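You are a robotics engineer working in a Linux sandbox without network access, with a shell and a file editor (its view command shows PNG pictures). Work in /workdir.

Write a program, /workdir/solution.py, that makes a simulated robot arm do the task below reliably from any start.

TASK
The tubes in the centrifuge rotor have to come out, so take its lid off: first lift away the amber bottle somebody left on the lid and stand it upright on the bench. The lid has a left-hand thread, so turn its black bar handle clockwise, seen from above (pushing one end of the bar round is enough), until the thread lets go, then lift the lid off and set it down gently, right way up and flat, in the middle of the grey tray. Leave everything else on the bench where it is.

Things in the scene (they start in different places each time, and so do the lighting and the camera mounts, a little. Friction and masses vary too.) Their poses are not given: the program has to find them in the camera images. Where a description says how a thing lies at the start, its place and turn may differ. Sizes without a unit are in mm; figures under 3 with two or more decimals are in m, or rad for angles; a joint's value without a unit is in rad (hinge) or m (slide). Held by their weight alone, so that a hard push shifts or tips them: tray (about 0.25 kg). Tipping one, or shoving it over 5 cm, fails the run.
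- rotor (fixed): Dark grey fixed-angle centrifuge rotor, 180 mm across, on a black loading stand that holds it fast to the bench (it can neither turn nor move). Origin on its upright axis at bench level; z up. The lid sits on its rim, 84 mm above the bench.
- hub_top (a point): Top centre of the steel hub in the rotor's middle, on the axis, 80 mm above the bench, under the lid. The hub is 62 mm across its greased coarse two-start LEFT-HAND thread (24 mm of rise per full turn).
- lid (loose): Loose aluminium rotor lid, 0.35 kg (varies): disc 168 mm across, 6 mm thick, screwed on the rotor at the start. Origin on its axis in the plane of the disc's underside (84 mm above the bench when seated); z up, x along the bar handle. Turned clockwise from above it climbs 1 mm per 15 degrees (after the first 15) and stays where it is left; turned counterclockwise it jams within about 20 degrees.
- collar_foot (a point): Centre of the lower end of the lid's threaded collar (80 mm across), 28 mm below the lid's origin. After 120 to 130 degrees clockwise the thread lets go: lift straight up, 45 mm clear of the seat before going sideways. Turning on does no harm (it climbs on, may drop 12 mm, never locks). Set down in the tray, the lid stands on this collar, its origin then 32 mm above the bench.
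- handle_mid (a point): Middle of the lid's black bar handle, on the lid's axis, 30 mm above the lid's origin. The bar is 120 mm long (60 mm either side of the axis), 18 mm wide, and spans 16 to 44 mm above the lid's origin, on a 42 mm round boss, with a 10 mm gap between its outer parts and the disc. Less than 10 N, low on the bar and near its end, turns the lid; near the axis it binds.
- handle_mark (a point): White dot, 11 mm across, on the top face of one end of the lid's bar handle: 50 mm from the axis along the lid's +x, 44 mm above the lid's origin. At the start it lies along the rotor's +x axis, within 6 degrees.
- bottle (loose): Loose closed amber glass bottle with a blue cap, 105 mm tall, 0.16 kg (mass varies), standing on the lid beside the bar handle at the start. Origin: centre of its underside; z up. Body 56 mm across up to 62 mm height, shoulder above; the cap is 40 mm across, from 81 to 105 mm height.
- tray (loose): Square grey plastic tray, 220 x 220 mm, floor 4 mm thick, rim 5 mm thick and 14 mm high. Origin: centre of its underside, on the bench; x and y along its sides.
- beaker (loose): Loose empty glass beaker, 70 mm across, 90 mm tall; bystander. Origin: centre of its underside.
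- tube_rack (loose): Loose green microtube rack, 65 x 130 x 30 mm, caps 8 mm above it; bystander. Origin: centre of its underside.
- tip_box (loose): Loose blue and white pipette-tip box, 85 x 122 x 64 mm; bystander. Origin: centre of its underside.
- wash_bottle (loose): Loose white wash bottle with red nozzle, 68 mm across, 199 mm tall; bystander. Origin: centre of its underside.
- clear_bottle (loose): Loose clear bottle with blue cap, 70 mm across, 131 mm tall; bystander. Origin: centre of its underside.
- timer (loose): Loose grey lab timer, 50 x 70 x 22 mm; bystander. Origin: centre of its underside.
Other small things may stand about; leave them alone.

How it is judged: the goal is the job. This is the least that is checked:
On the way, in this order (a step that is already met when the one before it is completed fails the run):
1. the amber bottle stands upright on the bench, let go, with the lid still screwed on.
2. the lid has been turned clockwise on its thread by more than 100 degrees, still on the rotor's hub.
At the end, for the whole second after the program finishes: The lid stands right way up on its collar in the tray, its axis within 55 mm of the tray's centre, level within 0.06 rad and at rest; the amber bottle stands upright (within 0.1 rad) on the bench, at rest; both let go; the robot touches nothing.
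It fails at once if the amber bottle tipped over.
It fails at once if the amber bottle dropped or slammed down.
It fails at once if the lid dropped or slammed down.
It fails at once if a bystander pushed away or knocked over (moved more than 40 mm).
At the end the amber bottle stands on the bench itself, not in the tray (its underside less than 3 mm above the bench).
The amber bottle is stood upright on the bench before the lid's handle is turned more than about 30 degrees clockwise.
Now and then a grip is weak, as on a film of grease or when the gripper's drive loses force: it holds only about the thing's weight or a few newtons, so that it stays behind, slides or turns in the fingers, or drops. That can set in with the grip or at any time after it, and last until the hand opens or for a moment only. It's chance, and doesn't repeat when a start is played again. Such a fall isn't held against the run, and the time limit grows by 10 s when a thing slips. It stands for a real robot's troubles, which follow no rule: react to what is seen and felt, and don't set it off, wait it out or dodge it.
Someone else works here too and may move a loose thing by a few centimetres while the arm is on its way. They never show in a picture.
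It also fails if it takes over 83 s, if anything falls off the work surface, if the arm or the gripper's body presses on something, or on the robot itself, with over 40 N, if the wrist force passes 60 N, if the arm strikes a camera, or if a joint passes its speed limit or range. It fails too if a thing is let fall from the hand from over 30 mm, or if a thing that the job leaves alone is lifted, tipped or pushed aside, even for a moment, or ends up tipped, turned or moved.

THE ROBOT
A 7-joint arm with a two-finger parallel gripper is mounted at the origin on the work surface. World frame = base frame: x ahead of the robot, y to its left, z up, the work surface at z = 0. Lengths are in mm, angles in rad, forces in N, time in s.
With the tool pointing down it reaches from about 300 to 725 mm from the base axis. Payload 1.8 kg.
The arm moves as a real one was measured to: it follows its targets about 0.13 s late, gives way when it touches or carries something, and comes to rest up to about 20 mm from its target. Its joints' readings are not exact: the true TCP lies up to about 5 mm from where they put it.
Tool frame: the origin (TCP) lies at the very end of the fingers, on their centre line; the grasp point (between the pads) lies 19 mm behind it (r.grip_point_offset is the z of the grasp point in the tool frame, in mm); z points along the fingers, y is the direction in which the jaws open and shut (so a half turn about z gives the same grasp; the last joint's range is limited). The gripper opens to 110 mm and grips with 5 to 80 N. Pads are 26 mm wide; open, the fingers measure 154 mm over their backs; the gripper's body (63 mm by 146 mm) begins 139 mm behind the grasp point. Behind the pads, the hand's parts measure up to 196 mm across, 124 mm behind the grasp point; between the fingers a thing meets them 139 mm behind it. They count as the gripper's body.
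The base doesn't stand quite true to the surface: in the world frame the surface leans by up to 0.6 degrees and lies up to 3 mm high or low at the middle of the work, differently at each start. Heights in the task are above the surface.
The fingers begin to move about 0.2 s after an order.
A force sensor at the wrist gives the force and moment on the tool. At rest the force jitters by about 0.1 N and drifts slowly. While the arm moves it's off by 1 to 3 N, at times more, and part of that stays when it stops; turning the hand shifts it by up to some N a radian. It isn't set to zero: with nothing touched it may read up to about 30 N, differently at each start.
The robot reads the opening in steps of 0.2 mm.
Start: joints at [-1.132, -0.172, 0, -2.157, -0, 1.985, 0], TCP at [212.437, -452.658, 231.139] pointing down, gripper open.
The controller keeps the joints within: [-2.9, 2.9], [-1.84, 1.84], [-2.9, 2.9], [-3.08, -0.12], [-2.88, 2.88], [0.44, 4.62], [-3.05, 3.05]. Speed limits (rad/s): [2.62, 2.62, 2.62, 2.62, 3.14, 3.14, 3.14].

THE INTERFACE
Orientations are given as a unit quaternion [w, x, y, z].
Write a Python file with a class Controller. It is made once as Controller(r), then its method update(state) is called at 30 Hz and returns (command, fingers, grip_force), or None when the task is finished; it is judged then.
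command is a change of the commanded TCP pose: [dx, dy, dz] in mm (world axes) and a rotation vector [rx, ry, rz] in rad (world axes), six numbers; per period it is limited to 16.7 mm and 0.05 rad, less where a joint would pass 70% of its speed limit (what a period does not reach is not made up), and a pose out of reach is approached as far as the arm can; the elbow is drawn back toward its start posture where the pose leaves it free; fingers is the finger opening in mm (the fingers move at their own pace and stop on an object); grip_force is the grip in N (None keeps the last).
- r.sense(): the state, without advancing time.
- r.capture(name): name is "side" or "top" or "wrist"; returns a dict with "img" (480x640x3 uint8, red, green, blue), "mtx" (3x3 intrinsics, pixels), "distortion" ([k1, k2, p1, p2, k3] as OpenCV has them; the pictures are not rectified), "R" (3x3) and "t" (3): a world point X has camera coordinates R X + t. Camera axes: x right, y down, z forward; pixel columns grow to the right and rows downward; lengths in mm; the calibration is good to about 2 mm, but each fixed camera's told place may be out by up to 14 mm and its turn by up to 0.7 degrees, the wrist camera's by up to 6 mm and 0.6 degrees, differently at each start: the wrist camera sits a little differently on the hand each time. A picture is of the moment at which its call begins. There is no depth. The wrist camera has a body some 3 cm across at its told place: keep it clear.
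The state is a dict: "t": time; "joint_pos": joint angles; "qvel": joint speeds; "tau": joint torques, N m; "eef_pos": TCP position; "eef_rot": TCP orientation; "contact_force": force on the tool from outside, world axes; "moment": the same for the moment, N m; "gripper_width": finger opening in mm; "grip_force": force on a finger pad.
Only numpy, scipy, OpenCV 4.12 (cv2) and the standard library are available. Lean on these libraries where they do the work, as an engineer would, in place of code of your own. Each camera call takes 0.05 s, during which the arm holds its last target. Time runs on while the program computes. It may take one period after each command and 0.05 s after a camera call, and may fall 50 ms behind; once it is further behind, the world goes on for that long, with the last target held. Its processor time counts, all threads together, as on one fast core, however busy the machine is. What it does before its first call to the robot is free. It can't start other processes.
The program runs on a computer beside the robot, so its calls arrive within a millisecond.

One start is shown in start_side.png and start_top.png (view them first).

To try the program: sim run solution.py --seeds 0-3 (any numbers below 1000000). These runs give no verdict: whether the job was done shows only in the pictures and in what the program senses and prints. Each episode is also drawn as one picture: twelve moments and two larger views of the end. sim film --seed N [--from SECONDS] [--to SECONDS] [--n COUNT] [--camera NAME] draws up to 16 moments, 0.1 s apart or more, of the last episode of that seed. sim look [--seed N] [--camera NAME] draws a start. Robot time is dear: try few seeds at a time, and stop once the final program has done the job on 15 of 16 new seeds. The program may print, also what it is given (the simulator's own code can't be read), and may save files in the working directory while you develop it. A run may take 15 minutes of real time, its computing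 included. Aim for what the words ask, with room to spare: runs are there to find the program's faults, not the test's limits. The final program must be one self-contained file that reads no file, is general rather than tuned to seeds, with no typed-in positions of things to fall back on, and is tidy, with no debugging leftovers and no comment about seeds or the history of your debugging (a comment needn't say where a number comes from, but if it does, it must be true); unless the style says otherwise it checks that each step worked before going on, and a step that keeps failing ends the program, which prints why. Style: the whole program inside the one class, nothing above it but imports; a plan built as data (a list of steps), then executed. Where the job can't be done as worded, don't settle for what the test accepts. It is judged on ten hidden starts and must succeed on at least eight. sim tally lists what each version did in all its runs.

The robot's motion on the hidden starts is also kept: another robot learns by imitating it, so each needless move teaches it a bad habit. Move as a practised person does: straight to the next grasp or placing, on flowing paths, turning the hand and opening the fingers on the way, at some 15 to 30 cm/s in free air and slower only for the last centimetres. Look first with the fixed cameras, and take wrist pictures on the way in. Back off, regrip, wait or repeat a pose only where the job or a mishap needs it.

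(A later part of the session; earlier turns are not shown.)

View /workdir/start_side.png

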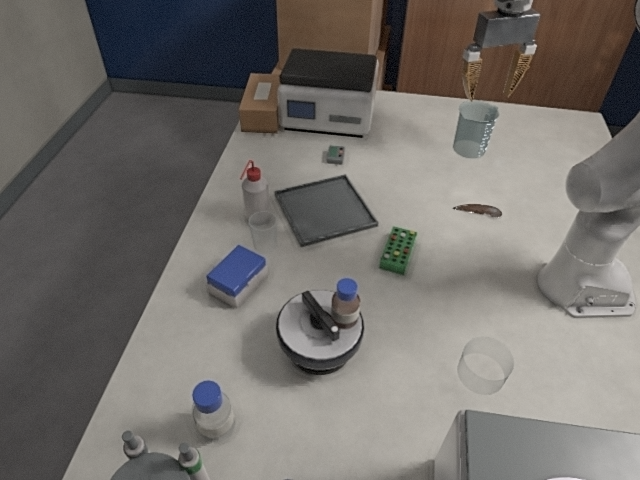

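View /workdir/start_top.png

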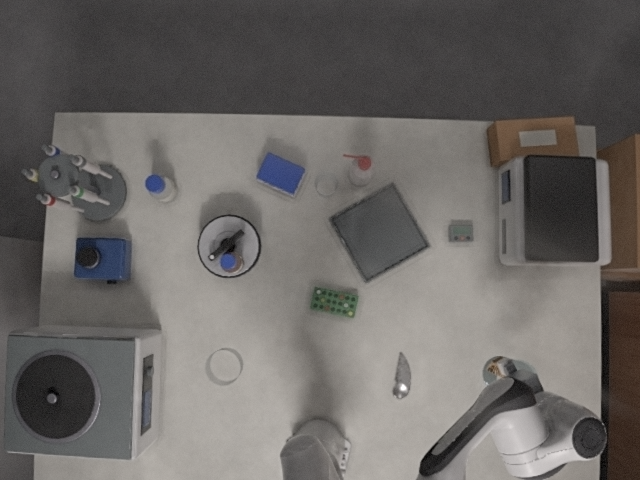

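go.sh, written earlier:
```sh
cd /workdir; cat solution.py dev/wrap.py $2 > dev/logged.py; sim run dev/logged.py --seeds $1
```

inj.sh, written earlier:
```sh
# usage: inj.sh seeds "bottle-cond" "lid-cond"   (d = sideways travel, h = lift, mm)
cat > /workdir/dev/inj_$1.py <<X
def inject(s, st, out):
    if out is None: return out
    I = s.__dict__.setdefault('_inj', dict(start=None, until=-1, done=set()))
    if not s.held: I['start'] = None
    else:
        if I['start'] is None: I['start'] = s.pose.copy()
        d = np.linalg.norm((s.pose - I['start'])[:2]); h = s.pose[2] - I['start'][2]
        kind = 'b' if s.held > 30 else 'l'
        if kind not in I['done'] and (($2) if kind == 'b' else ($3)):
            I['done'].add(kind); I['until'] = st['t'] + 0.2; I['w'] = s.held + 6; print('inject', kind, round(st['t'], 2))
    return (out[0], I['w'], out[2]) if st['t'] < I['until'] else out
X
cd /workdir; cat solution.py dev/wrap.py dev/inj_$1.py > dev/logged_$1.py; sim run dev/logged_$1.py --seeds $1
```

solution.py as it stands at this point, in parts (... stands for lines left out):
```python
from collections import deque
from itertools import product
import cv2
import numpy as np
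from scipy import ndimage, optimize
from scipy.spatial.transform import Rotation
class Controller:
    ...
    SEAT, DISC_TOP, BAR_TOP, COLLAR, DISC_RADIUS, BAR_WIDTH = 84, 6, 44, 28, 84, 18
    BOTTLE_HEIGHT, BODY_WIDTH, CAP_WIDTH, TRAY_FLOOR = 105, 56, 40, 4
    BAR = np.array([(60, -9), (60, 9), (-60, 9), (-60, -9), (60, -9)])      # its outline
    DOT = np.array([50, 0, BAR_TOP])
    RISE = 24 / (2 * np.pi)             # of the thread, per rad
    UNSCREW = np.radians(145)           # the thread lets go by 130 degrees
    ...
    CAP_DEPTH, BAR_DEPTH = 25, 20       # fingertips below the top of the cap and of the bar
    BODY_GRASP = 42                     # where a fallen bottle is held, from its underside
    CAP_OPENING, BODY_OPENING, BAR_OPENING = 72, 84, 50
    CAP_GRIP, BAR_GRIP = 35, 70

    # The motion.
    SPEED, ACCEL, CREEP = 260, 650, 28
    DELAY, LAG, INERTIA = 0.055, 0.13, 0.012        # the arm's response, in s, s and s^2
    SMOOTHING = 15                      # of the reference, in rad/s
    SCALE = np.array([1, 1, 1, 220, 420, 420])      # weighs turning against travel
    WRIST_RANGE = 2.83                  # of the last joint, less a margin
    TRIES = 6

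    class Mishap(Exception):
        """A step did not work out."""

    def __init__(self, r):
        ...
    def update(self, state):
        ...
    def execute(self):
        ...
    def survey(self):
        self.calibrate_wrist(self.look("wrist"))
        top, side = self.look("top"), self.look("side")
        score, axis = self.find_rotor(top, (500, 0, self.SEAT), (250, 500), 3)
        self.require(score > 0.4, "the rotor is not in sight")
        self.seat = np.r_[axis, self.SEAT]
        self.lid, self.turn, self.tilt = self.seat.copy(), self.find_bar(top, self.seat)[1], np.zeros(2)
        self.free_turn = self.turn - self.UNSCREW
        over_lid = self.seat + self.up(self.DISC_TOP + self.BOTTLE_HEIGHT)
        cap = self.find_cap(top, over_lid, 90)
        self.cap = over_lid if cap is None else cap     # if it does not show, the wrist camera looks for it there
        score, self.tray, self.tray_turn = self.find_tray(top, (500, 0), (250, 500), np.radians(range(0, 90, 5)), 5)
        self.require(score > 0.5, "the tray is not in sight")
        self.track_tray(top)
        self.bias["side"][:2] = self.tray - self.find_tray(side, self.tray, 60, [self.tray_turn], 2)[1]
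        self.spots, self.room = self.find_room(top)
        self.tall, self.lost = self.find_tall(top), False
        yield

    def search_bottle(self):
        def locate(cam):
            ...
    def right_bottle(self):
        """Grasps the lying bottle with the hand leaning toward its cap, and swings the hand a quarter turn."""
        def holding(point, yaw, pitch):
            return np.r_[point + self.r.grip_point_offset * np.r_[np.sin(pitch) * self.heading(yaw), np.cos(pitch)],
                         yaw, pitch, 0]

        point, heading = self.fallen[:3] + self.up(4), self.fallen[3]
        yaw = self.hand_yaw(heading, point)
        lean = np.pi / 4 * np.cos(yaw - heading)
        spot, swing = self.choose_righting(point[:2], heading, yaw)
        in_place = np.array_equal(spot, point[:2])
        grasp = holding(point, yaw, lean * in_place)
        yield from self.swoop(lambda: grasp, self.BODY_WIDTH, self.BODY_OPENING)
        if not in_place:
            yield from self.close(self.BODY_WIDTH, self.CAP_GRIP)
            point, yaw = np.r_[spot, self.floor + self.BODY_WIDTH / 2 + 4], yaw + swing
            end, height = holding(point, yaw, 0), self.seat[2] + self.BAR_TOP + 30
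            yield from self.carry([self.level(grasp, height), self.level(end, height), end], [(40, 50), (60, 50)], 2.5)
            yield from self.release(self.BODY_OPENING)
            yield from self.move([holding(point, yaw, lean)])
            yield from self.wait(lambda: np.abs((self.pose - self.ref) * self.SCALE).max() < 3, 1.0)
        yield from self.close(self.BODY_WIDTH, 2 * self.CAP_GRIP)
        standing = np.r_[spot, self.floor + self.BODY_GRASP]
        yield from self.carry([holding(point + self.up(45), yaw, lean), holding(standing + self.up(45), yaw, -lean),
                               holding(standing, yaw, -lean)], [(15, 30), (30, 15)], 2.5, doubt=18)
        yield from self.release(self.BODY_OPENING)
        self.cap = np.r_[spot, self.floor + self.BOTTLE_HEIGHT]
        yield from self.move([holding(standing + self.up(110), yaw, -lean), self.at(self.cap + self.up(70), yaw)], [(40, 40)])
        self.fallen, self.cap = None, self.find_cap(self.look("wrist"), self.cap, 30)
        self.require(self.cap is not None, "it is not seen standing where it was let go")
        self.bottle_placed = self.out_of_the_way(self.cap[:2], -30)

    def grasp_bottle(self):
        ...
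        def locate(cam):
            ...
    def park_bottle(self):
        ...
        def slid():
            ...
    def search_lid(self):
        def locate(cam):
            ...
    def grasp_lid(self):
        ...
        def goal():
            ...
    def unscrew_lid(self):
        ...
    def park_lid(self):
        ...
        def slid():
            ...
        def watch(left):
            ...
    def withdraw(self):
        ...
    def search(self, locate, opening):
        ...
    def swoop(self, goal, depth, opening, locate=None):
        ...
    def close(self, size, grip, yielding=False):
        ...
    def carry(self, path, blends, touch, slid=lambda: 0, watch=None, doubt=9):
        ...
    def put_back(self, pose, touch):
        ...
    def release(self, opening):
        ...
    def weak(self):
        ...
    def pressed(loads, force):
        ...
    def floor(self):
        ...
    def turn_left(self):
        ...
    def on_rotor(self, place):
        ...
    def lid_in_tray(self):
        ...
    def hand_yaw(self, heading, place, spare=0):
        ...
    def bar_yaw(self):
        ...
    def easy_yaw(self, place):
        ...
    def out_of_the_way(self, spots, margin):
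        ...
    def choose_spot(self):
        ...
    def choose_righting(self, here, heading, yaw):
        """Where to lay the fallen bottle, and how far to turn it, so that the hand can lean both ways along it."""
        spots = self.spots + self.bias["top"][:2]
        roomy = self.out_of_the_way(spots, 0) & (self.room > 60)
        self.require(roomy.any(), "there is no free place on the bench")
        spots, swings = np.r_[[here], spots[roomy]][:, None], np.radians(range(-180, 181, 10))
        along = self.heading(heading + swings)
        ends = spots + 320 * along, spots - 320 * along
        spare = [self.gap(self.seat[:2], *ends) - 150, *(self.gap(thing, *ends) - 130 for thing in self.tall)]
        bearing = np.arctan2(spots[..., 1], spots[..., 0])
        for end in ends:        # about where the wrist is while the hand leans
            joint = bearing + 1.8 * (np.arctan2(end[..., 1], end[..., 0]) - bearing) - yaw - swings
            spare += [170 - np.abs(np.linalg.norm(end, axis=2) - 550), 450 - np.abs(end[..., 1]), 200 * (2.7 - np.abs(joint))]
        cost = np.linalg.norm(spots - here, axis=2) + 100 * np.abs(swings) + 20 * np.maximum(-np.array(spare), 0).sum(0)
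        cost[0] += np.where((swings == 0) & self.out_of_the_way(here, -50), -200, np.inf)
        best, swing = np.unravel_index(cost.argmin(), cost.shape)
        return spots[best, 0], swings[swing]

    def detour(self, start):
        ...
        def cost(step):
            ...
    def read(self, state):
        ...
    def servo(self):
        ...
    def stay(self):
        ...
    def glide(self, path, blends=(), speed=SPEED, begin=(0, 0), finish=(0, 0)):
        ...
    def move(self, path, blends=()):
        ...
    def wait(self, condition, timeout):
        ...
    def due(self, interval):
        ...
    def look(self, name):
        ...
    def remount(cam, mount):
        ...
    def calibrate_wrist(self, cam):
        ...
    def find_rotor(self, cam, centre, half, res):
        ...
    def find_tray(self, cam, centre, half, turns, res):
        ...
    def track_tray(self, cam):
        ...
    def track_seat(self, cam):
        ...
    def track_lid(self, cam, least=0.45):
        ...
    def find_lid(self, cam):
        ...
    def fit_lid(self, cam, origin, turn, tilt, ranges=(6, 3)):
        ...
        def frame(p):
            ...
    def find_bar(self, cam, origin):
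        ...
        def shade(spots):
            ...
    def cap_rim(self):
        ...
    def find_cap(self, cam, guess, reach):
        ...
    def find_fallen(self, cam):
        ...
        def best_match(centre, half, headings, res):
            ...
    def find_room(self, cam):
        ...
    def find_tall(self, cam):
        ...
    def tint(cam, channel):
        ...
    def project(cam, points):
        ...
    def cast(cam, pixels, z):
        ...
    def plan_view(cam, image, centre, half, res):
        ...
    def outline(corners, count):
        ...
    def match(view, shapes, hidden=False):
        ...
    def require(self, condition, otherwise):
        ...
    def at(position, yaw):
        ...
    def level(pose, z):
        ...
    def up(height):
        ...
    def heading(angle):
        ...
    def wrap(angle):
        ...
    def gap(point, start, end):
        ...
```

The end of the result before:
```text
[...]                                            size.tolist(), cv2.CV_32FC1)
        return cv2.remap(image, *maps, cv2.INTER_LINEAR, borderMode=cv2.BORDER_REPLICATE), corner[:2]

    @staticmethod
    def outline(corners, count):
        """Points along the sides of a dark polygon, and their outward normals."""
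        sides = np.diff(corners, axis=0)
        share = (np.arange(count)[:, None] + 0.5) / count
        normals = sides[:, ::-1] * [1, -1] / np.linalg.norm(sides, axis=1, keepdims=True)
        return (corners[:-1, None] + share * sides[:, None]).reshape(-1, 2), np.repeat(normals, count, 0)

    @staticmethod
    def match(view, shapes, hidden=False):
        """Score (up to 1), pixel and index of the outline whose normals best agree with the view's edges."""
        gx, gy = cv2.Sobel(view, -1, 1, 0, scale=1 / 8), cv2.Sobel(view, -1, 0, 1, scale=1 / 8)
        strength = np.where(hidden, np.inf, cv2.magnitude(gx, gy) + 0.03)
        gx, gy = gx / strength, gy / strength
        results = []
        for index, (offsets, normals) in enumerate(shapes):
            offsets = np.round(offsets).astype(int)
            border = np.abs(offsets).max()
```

```bash
cd /workdir && sed -n 900,940p solution.py; awk 'length>125{print FILENAME": "FNR": "length}' solution.py; python3 -m pyflakes solution.py 2>&1 | head; for m in $(grep -oP '^\s+def \K\w+' solution.py | sort -u); do c=$(grep -c "\b$m\b" solution.py); [ $c -lt 2 ] && echo unused $m; done; cat dev/inj.sh; cat dev/go.sh
```

```bash
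cd /workdir && bash dev/inj.sh 9 "d>5" "False" 2>&1 | tail -30
```

```text
            border = np.abs(offsets).max()
            rows, cols = np.subtract(view.shape, 2 * border)
            votes = sum(cv2.addWeighted(gx[y:y + rows, x:x + cols], nx, gy[y:y + rows, x:x + cols], ny, 0)
                        for (x, y), (nx, ny) in zip(offsets + border, normals))
            _, score, _, at = cv2.minMaxLoc(votes)
            results.append((score / len(offsets), at + np.array(border), index))
        return max(results, key=lambda result: result[0])

    # ---------------------------------------------------------------- helpers

    def require(self, condition, otherwise):
        if not condition:
            raise self.Mishap(otherwise)

    @staticmethod
    def at(position, yaw):
        return np.array([*position, yaw, 0, 0])

    @staticmethod
    def level(pose, z):
        return np.r_[pose[:2], z, pose[3:]]

    @staticmethod
    def up(height):
        return np.array([0, 0, height])

    @staticmethod
    def heading(angle):
        return np.stack([np.cos(angle), np.sin(angle)], -1)

    @staticmethod
    def wrap(angle):
        return (angle + np.pi) % (2 * np.pi) - np.pi

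    @staticmethod
    def gap(point, start, end):
        """Distance from points to line segments."""
        run = end - start
        share = np.clip(((point - start) * run).sum(-1) / ((run ** 2).sum(-1) + 1e-9), 0, 1)
        return np.linalg.norm(start + share[..., None] * run - point, axis=-1)
solution.py: 170: 126
solution.py: 481: 126
unused __init__
# usage: inj.sh seeds "bottle-cond" "lid-cond"   (d = sideways travel, h = lift, mm)
cat > /workdir/dev/inj_$1.py <<X
def inject(s, st, out):
    if out is None: return out
    I = s.__dict__.setdefault('_inj', dict(start=None, until=-1, done=set()))
    if not s.held: I['start'] = None
    else:
        if I['start'] is None: I['start'] = s.pose.copy()
        d = np.linalg.norm((s.pose - I['start'])[:2]); h = s.pose[2] - I['start'][2]
        kind = 'b' if s.held > 30 else 'l'
        if kind not in I['done'] and (($2) if kind == 'b' else ($3)):
            I['done'].add(kind); I['until'] = st['t'] + 0.2; I['w'] = s.held + 6; print('inject', kind, round(st['t'], 2))
    return (out[0], I['w'], out[2]) if st['t'] < I['until'] else out
X
cd /workdir; cat solution.py dev/wrap.py dev/inj_$1.py > dev/logged_$1.py; sim run dev/logged_$1.py --seeds $1
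cd /workdir; cat solution.py dev/wrap.py $2 > dev/logged.py; sim run dev/logged.py --seeds $1
```

```text
seed 9: ran (34.58 s, 0.32 s of it while the program computed)
  peaks (forces smoothed over 0.04 s; joint_speed as a share of its limit): {'wrist_N': 7.38, 'joint_speed': 0.44}; upsets: ['tray was moved 22 mm at 30.4 s']
  printed:
      0.2 s  done: survey the bench
      4.2 s  done: grasp the bottle
    inject b 4.88
      5.3 s  could not stand the bottle on the bench: it slipped from the fingers
      6.9 s  done: find the bottle
     22.6 s  done: right the fallen bottle
     25.1 s  done: grasp the lid
     27.7 s  done: unscrew the lid
     32.2 s  done: set the lid in the tray
    The lid stands 7 mm from the tray's centre.
     33.1 s  done: withdraw and check the lid
    /workdir/data/run_602_-255.pkl
seed 9 drawn, picture: /workdir/pics/film_25_9.png
1 run
```

```bash
cd /workdir && python3 - <<'X'
s=open('solution.py').read()
def rep(a,b):
    global s
    assert s.count(a)==1,a
    s=s.replace(a,b)
rep('''        yield from self.move([holding(standing + self.up(110), yaw, -lean), self.at(self.cap + self.up(70), yaw)], [(40, 40)])
''','''        clear = holding(standing + self.up(110), yaw, -lean)
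        yield from self.move([clear, self.at(self.cap + self.up(70), yaw)], [(40, 40)])
''')
rep('''            spare += [170 - np.abs(np.linalg.norm(end, axis=2) - 550), 450 - np.abs(end[..., 1]), 200 * (2.7 - np.abs(joint))]
''','''            spare += [170 - np.abs(np.linalg.norm(end, axis=2) - 550), 450 - np.abs(end[..., 1]),
                      200 * (2.7 - np.abs(joint))]
''')
rep('''        score, axis = self.find_rotor(top, (500, 0, self.SEAT), (250, 500), 3)
''','''        middle, half = self.REACH
        score, axis = self.find_rotor(top, (*middle, self.SEAT), half, 3)
''')
rep('''self.find_tray(top, (500, 0), (250, 500), np.radians''','''self.find_tray(top, middle, half, np.radians''')
rep('''    WRIST_RANGE = 2.83 ''','''    REACH = (500, 0), (250, 500)        # middle and half size of the area ahead of the arm that is searched
    WRIST_RANGE = 2.83 ''')
open('solution.py','w').write(s)
X
sim run solution.py --seeds 1000-1003
```

```text
seed 1000: ran (20.08 s, 0.05 s of it while the program computed)
  peaks (forces smoothed over 0.04 s; joint_speed as a share of its limit): {'wrist_N': 4.7, 'joint_speed': 0.44}; upsets: ['tray was moved 30 mm at 15.3 s']
  printed:
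      0.2 s  done: survey the bench
      3.8 s  done: grasp the bottle
      7.5 s  done: stand the bottle on the bench
     10.4 s  done: grasp the lid
     12.9 s  done: unscrew the lid
     17.9 s  done: set the lid in the tray
    The lid stands 5 mm from the tray's centre.
     18.8 s  done: withdraw and check the lid
seed 1001: ran (19.15 s, 0.05 s of it while the program computed)
  peaks (forces smoothed over 0.04 s; joint_speed as a share of its limit): {'wrist_N': 9.24, 'joint_speed': 0.4}; upsets: ['tray was moved 31 mm at 15.0 s']
  printed:
      0.2 s  done: survey the bench
      4.7 s  done: grasp the bottle
      7.5 s  done: stand the bottle on the bench
     10.1 s  done: grasp the lid
     12.6 s  done: unscrew the lid
     17.0 s  done: set the lid in the tray
    The lid stands 3 mm from the tray's centre.
     17.9 s  done: withdraw and check the lid
seed 1002: ran (19.19 s, 0.06 s of it while the program computed)
  peaks (forces smoothed over 0.04 s; joint_speed as a share of its limit): {'wrist_N': 8.32, 'joint_speed': 0.45}
  printed:
      0.2 s  done: survey the bench
      3.6 s  done: grasp the bottle
      7.1 s  done: stand the bottle on the bench
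      9.8 s  done: grasp the lid
     12.3 s  done: unscrew the lid
     17.0 s  done: set the lid in the tray
    The lid stands 9 mm from the tray's centre.
     17.9 s  done: withdraw and check the lid
seed 1003: ran (19.71 s, 0.06 s of it while the program computed)
  peaks (forces smoothed over 0.04 s; joint_speed as a share of its limit): {'wrist_N': 7.23, 'joint_speed': 0.41}; upsets: ['tray was moved 34 mm at 15.1 s']
  printed:
      0.2 s  done: survey the bench
      4.8 s  done: grasp the bottle
      8.2 s  done: stand the bottle on the bench
     10.8 s  done: grasp the lid
     13.3 s  done: unscrew the lid
     17.6 s  done: set the lid in the tray
    The lid stands 5 mm from the tray's centre.
     18.4 s  done: withdraw and check the lid
seed 1000 drawn, picture: /workdir/pics/film_29_1000.png
seed 1001 drawn, picture: /workdir/pics/film_29_1001.png
seed 1002 drawn, picture: /workdir/pics/film_29_1002.png
seed 1003 drawn, picture: /workdir/pics/film_29_1003.png
4 run
```

View /workdir/pics/film_29_1000.png

View /workdir/pics/film_29_1002.png

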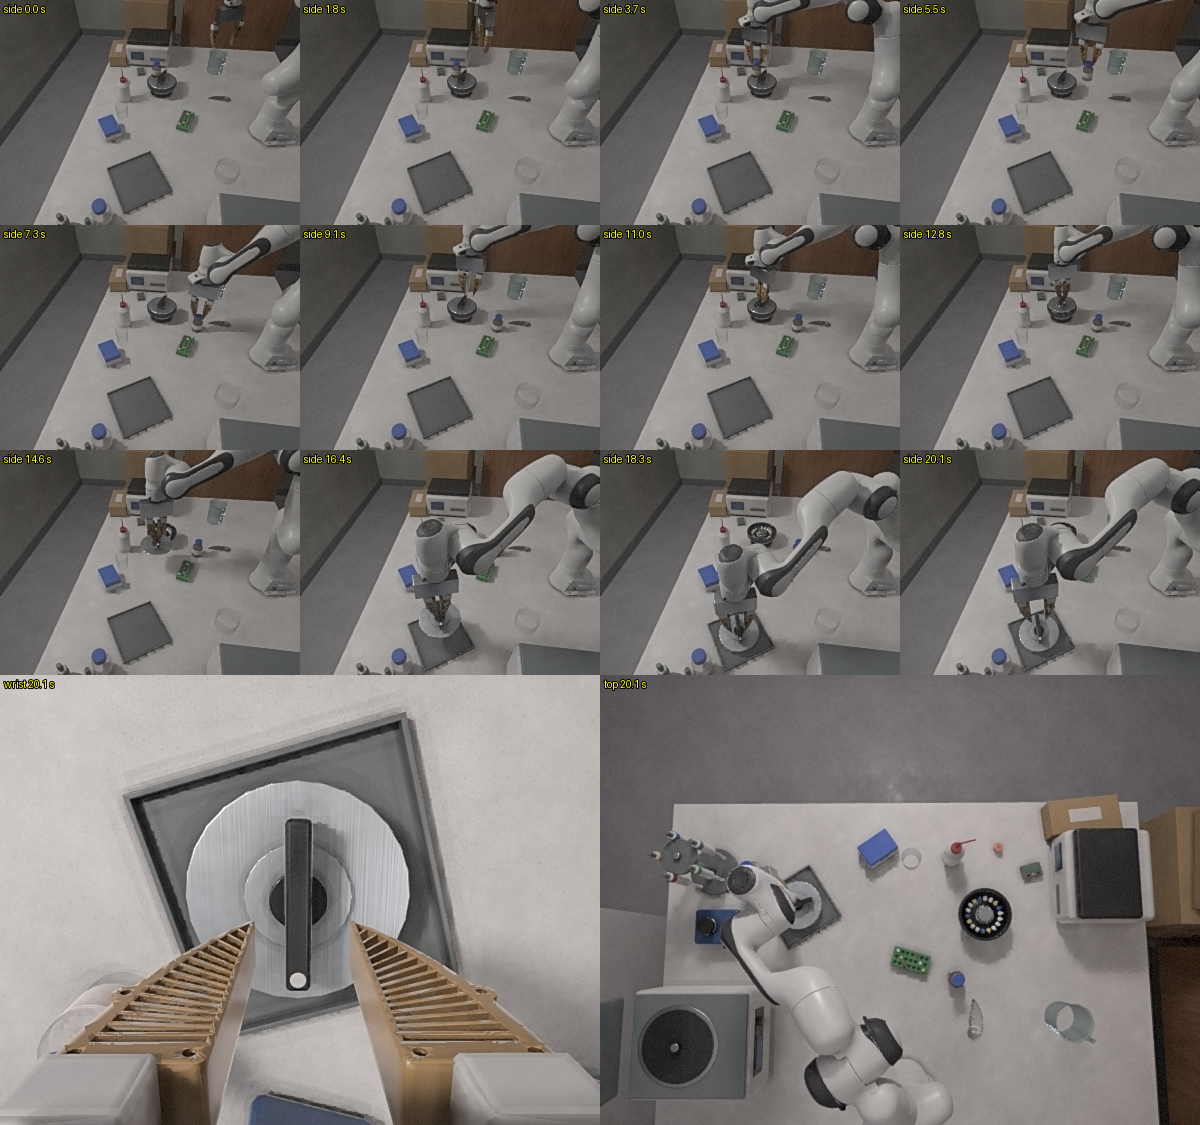

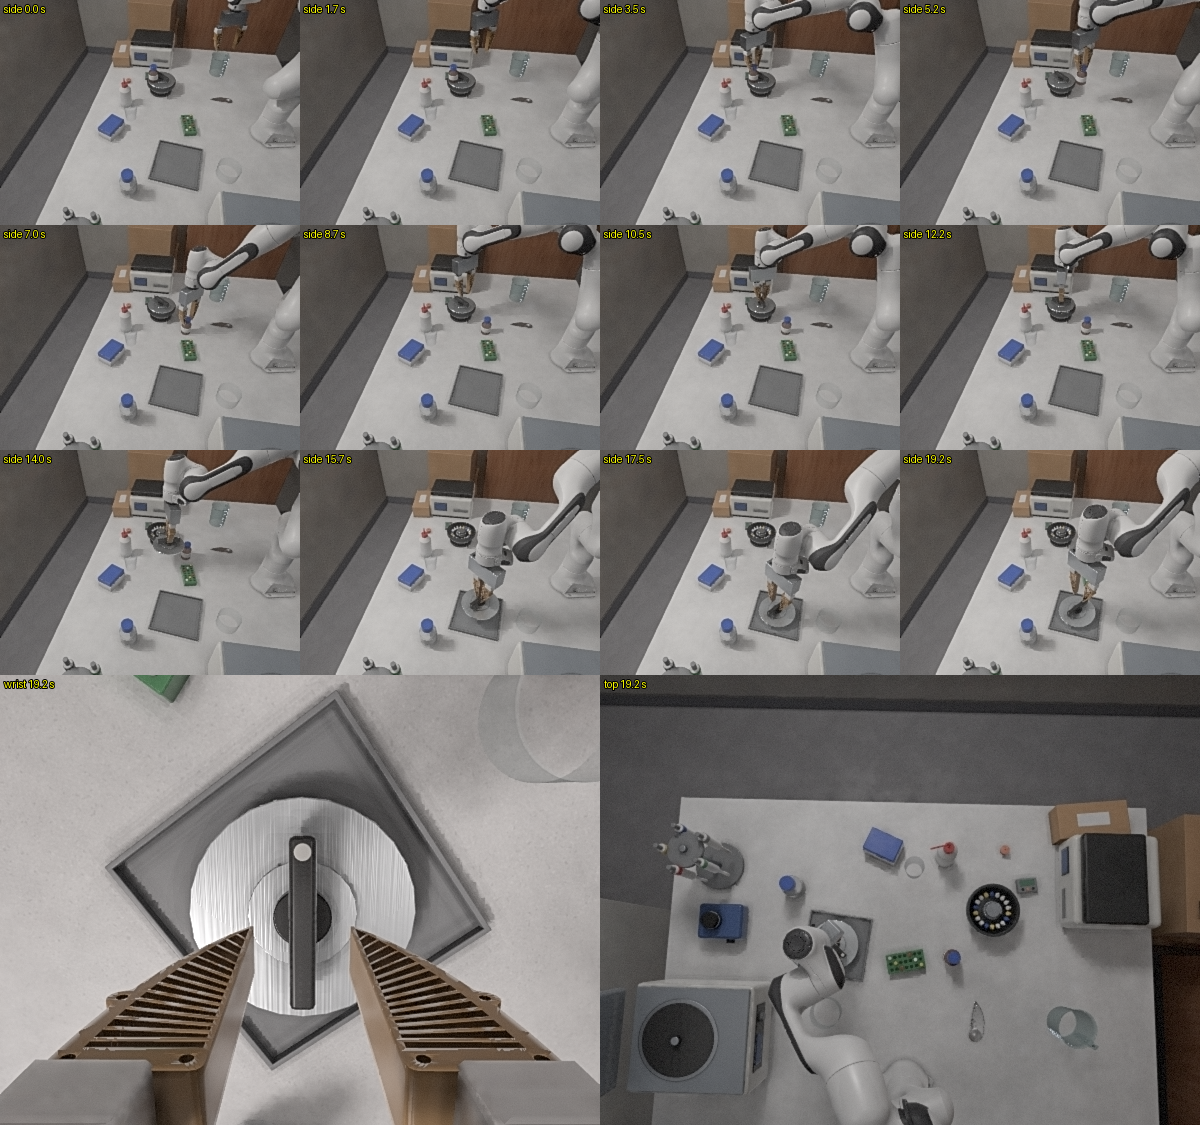

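```bash
cd /workdir && sim run solution.py --seeds 1004-1007
```

```text
seed 1004: ran (19.33 s, 0.05 s of it while the program computed)
  peaks (forces smoothed over 0.04 s; joint_speed as a share of its limit): {'wrist_N': 5.58, 'joint_speed': 0.41}; upsets: ['tray was moved 32 mm at 14.9 s']
  printed:
      0.2 s  done: survey the bench
      4.9 s  done: grasp the bottle
      7.6 s  done: stand the bottle on the bench
     10.2 s  done: grasp the lid
     12.8 s  done: unscrew the lid
     17.1 s  done: set the lid in the tray
    The lid stands 3 mm from the tray's centre.
     18.0 s  done: withdraw and check the lid
seed 1005: ran (21.01 s, 0.06 s of it while the program computed)
  peaks (forces smoothed over 0.04 s; joint_speed as a share of its limit): {'wrist_N': 7.54, 'joint_speed': 0.41}
  printed:
      0.2 s  done: survey the bench
      5.7 s  done: grasp the bottle
      9.1 s  done: stand the bottle on the bench
     11.9 s  done: grasp the lid
     14.4 s  done: unscrew the lid
     18.9 s  done: set the lid in the tray
    The lid stands 6 mm from the tray's centre.
     19.7 s  done: withdraw and check the lid
seed 1006: ran (19.22 s, 0.06 s of it while the program computed)
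  peaks (forces smoothed over 0.04 s; joint_speed as a share of its limit): {'wrist_N': 7.0, 'joint_speed': 0.4}; upsets: ['tray was moved 27 mm at 15.1 s']
  printed:
      0.2 s  done: survey the bench
      4.3 s  done: grasp the bottle
      7.7 s  done: stand the bottle on the bench
     10.3 s  done: grasp the lid
     12.9 s  done: unscrew the lid
     17.1 s  done: set the lid in the tray
    The lid stands 2 mm from the tray's centre.
     17.9 s  done: withdraw and check the lid
seed 1007: ran (18.75 s, 0.05 s of it while the program computed)
  peaks (forces smoothed over 0.04 s; joint_speed as a share of its limit): {'wrist_N': 7.14, 'joint_speed': 0.41}; upsets: ['tray was moved 19 mm at 14.1 s']
  printed:
      0.2 s  done: survey the bench
      3.9 s  done: grasp the bottle
      7.0 s  done: stand the bottle on the bench
      9.9 s  done: grasp the lid
     12.5 s  done: unscrew the lid
     16.6 s  done: set the lid in the tray
    The lid stands 6 mm from the tray's centre.
     17.4 s  done: withdraw and check the lid
seed 1004 drawn, picture: /workdir/pics/film_33_1004.png
seed 1005 drawn, picture: /workdir/pics/film_33_1005.png
seed 1006 drawn, picture: /workdir/pics/film_33_1006.png
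seed 1007 drawn, picture: /workdir/pics/film_33_1007.png
4 run
```

```bash
cd /workdir && sim run solution.py --seeds 1008-1011
```

```text
seed 1008: ran (18.46 s, 0.06 s of it while the program computed)
  peaks (forces smoothed over 0.04 s; joint_speed as a share of its limit): {'wrist_N': 5.06, 'joint_speed': 0.39}; upsets: ['tray was moved 19 mm at 14.1 s']
  printed:
      0.2 s  done: survey the bench
      3.4 s  done: grasp the bottle
      6.3 s  done: stand the bottle on the bench
      9.0 s  done: grasp the lid
     11.5 s  done: unscrew the lid
     16.3 s  done: set the lid in the tray
    The lid stands 3 mm from the tray's centre.
     17.2 s  done: withdraw and check the lid
seed 1009: ran (18.98 s, 0.05 s of it while the program computed)
  peaks (forces smoothed over 0.04 s; joint_speed as a share of its limit): {'wrist_N': 5.92, 'joint_speed': 0.42}; upsets: ['tray was moved 32 mm at 14.7 s']
  printed:
      0.2 s  done: survey the bench
      4.1 s  done: grasp the bottle
      7.4 s  done: stand the bottle on the bench
     10.0 s  done: grasp the lid
     12.5 s  done: unscrew the lid
     16.9 s  done: set the lid in the tray
    The lid stands 7 mm from the tray's centre.
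     17.7 s  done: withdraw and check the lid
seed 1010: ran (17.78 s, 0.05 s of it while the program computed)
  peaks (forces smoothed over 0.04 s; joint_speed as a share of its limit): {'wrist_N': 7.81, 'joint_speed': 0.41}
  printed:
      0.2 s  done: survey the bench
      3.2 s  done: grasp the bottle
      6.0 s  done: stand the bottle on the bench
      8.6 s  done: grasp the lid
     11.2 s  done: unscrew the lid
     15.7 s  done: set the lid in the tray
    The lid stands 2 mm from the tray's centre.
     16.5 s  done: withdraw and check the lid
seed 1011: ran (18.23 s)
  peaks (forces smoothed over 0.04 s; joint_speed as a share of its limit): {'wrist_N': 5.38, 'joint_speed': 0.41}; upsets: ['tray was moved 32 mm at 14.1 s']
  printed:
      0.2 s  done: survey the bench
      3.8 s  done: grasp the bottle
      7.1 s  done: stand the bottle on the bench
      9.8 s  done: grasp the lid
     12.3 s  done: unscrew the lid
     16.1 s  done: set the lid in the tray
    The lid stands 2 mm from the tray's centre.
     16.9 s  done: withdraw and check the lid
seed 1008 drawn, picture: /workdir/pics/film_37_1008.png
seed 1009 drawn, picture: /workdir/pics/film_37_1009.png
seed 1010 drawn, picture: /workdir/pics/film_37_1010.png
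seed 1011 drawn, picture: /workdir/pics/film_37_1011.png
4 run
```

```bash
cd /workdir && sim run solution.py --seeds 1012-1015
```

```text
seed 1012: ran (18.7 s, 0.07 s of it while the program computed)
  peaks (forces smoothed over 0.04 s; joint_speed as a share of its limit): {'wrist_N': 5.37, 'joint_speed': 0.41}
  printed:
      0.2 s  done: survey the bench
      4.8 s  done: grasp the bottle
      7.5 s  done: stand the bottle on the bench
     10.0 s  done: grasp the lid
     12.5 s  done: unscrew the lid
     16.6 s  done: set the lid in the tray
    The lid stands 6 mm from the tray's centre.
     17.4 s  done: withdraw and check the lid
seed 1013: ran (20.12 s, 0.05 s of it while the program computed)
  peaks (forces smoothed over 0.04 s; joint_speed as a share of its limit): {'wrist_N': 8.31, 'joint_speed': 0.42}; upsets: ['tray was moved 30 mm at 15.7 s']
  printed:
      0.2 s  done: survey the bench
      5.2 s  done: grasp the bottle
      8.1 s  done: stand the bottle on the bench
     10.7 s  done: grasp the lid
     13.3 s  done: unscrew the lid
     17.9 s  done: set the lid in the tray
    The lid stands 4 mm from the tray's centre.
     18.8 s  done: withdraw and check the lid
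seed 1014: ran (18.09 s, 0.06 s of it while the program computed)
  peaks (forces smoothed over 0.04 s; joint_speed as a share of its limit): {'wrist_N': 6.53, 'joint_speed': 0.42}
  printed:
      0.2 s  done: survey the bench
      3.3 s  done: grasp the bottle
      6.2 s  done: stand the bottle on the bench
      8.8 s  done: grasp the lid
     11.3 s  done: unscrew the lid
     15.9 s  done: set the lid in the tray
    The lid stands 2 mm from the tray's centre.
     16.8 s  done: withdraw and check the lid
seed 1015: ran (18.42 s, 0.06 s of it while the program computed)
  peaks (forces smoothed over 0.04 s; joint_speed as a share of its limit): {'wrist_N': 5.44, 'joint_speed': 0.4}; upsets: ['tray was moved 29 mm at 14.2 s']
  printed:
      0.2 s  done: survey the bench
      3.7 s  done: grasp the bottle
      6.5 s  done: stand the bottle on the bench
      9.2 s  done: grasp the lid
     11.8 s  done: unscrew the lid
     16.3 s  done: set the lid in the tray
    The lid stands 5 mm from the tray's centre.
     17.1 s  done: withdraw and check the lid
seed 1012 drawn, picture: /workdir/pics/film_41_1012.png
seed 1013 drawn, picture: /workdir/pics/film_41_1013.png
seed 1014 drawn, picture: /workdir/pics/film_41_1014.png
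seed 1015 drawn, picture: /workdir/pics/film_41_1015.png
4 run
```

```bash
cd /workdir && sim tally | tail -30; sim look --seed 1000 --camera top; python3 - <<'X'
import cv2,glob,numpy as np
t=[]
for s in range(1000,1016):
    f=glob.glob(f'pics/film_*_{s}.png')[0]
    im=cv2.imread(f); e=im[675:]
    e=np.hstack([cv2.resize(e[:,:600],(240,180),interpolation=cv2.INTER_AREA),cv2.resize(e[110:400,720:1107],(240,180),interpolation=cv2.INTER_AREA)])
    cv2.putText(e,str(s),(4,172),0,0.6,(0,255,255),2); t.append(e)
cv2.imwrite('dev/ends.png',np.vstack([np.hstack(t[i:i+4]) for i in range(0,16,4)]))
X
```

View /workdir/dev/ends.png

```text
versions 1-3: 5 runs
version 4, dev/logged.py: 1 runs, on seeds 0; peak wrist force 10 N, highest fall 0 mm, largest shift of a thing to be left alone 0 mm
version 5, dev/logged.py: 4 runs, on seeds 1-4; peak wrist force 14 N, highest fall 0 mm, largest shift of a thing to be left alone 0 mm
version 6, dev/logged.py: 4 runs, on seeds 5-8; peak wrist force 17 N, highest fall 4 mm, largest shift of a thing to be left alone 0 mm
version 7, dev/logged_5.py: 1 runs, on seeds 5; peak wrist force 16 N, highest fall 18 mm, largest shift of a thing to be left alone 0 mm
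version 8, dev/logged_6.py: 1 runs, on seeds 6; peak wrist force 4 N, highest fall 128 mm, largest shift of a thing to be left alone 3 mm
version 9, dev/logged_8.py: 1 runs, on seeds 8; peak wrist force 17 N, highest fall 23 mm, largest shift of a thing to be left alone 0 mm
version 10, dev/logged_9.py: 1 runs, on seeds 9; peak wrist force 4 N, highest fall 100 mm, largest shift of a thing to be left alone 0 mm
version 11, dev/logged_9.py: 1 runs, on seeds 9; peak wrist force 9 N, highest fall 80 mm, largest shift of a thing to be left alone 22 mm
version 12, dev/logged_5.py: 1 runs, on seeds 5; peak wrist force 5 N, highest fall 23 mm, largest shift of a thing to be left alone 0 mm
version 13, dev/logged.py: 4 runs, on seeds 26-27,34,128; peak wrist force 11 N, highest fall 0 mm, largest shift of a thing to be left alone 0 mm
version 14, dev/logged_9.py: 1 runs, on seeds 9; peak wrist force 7 N, highest fall 79 mm, largest shift of a thing to be left alone 0 mm
version 15, solution.py as it stands: 16 runs, on seeds 1000-1015; peak wrist force 9 N, highest fall 0 mm, largest shift of a thing to be left alone 0 mm
picture: /workdir/pics/look_294.png
```

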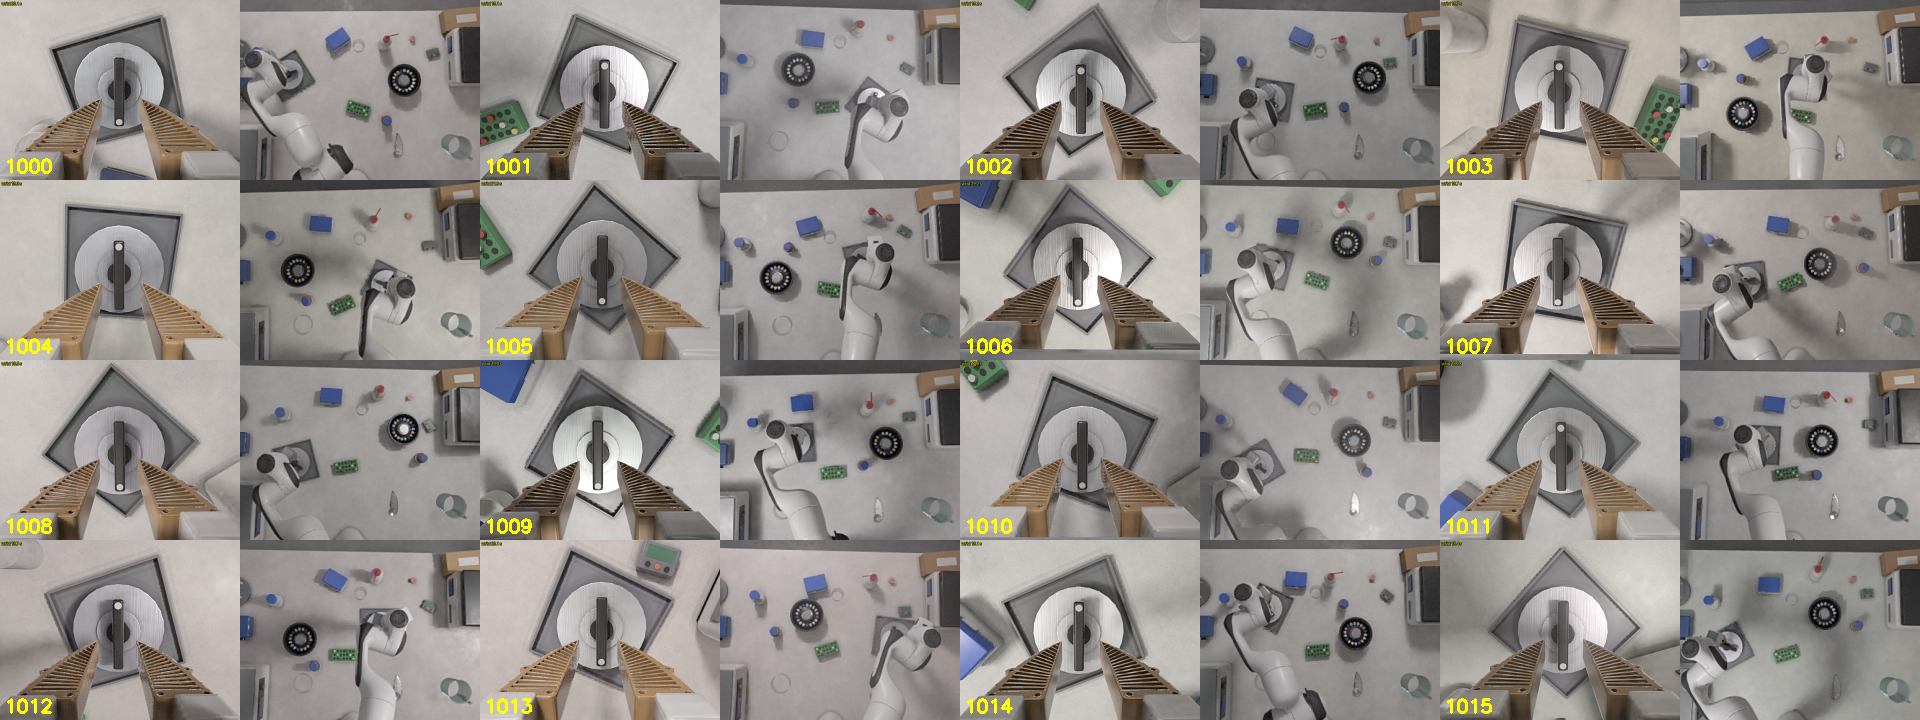

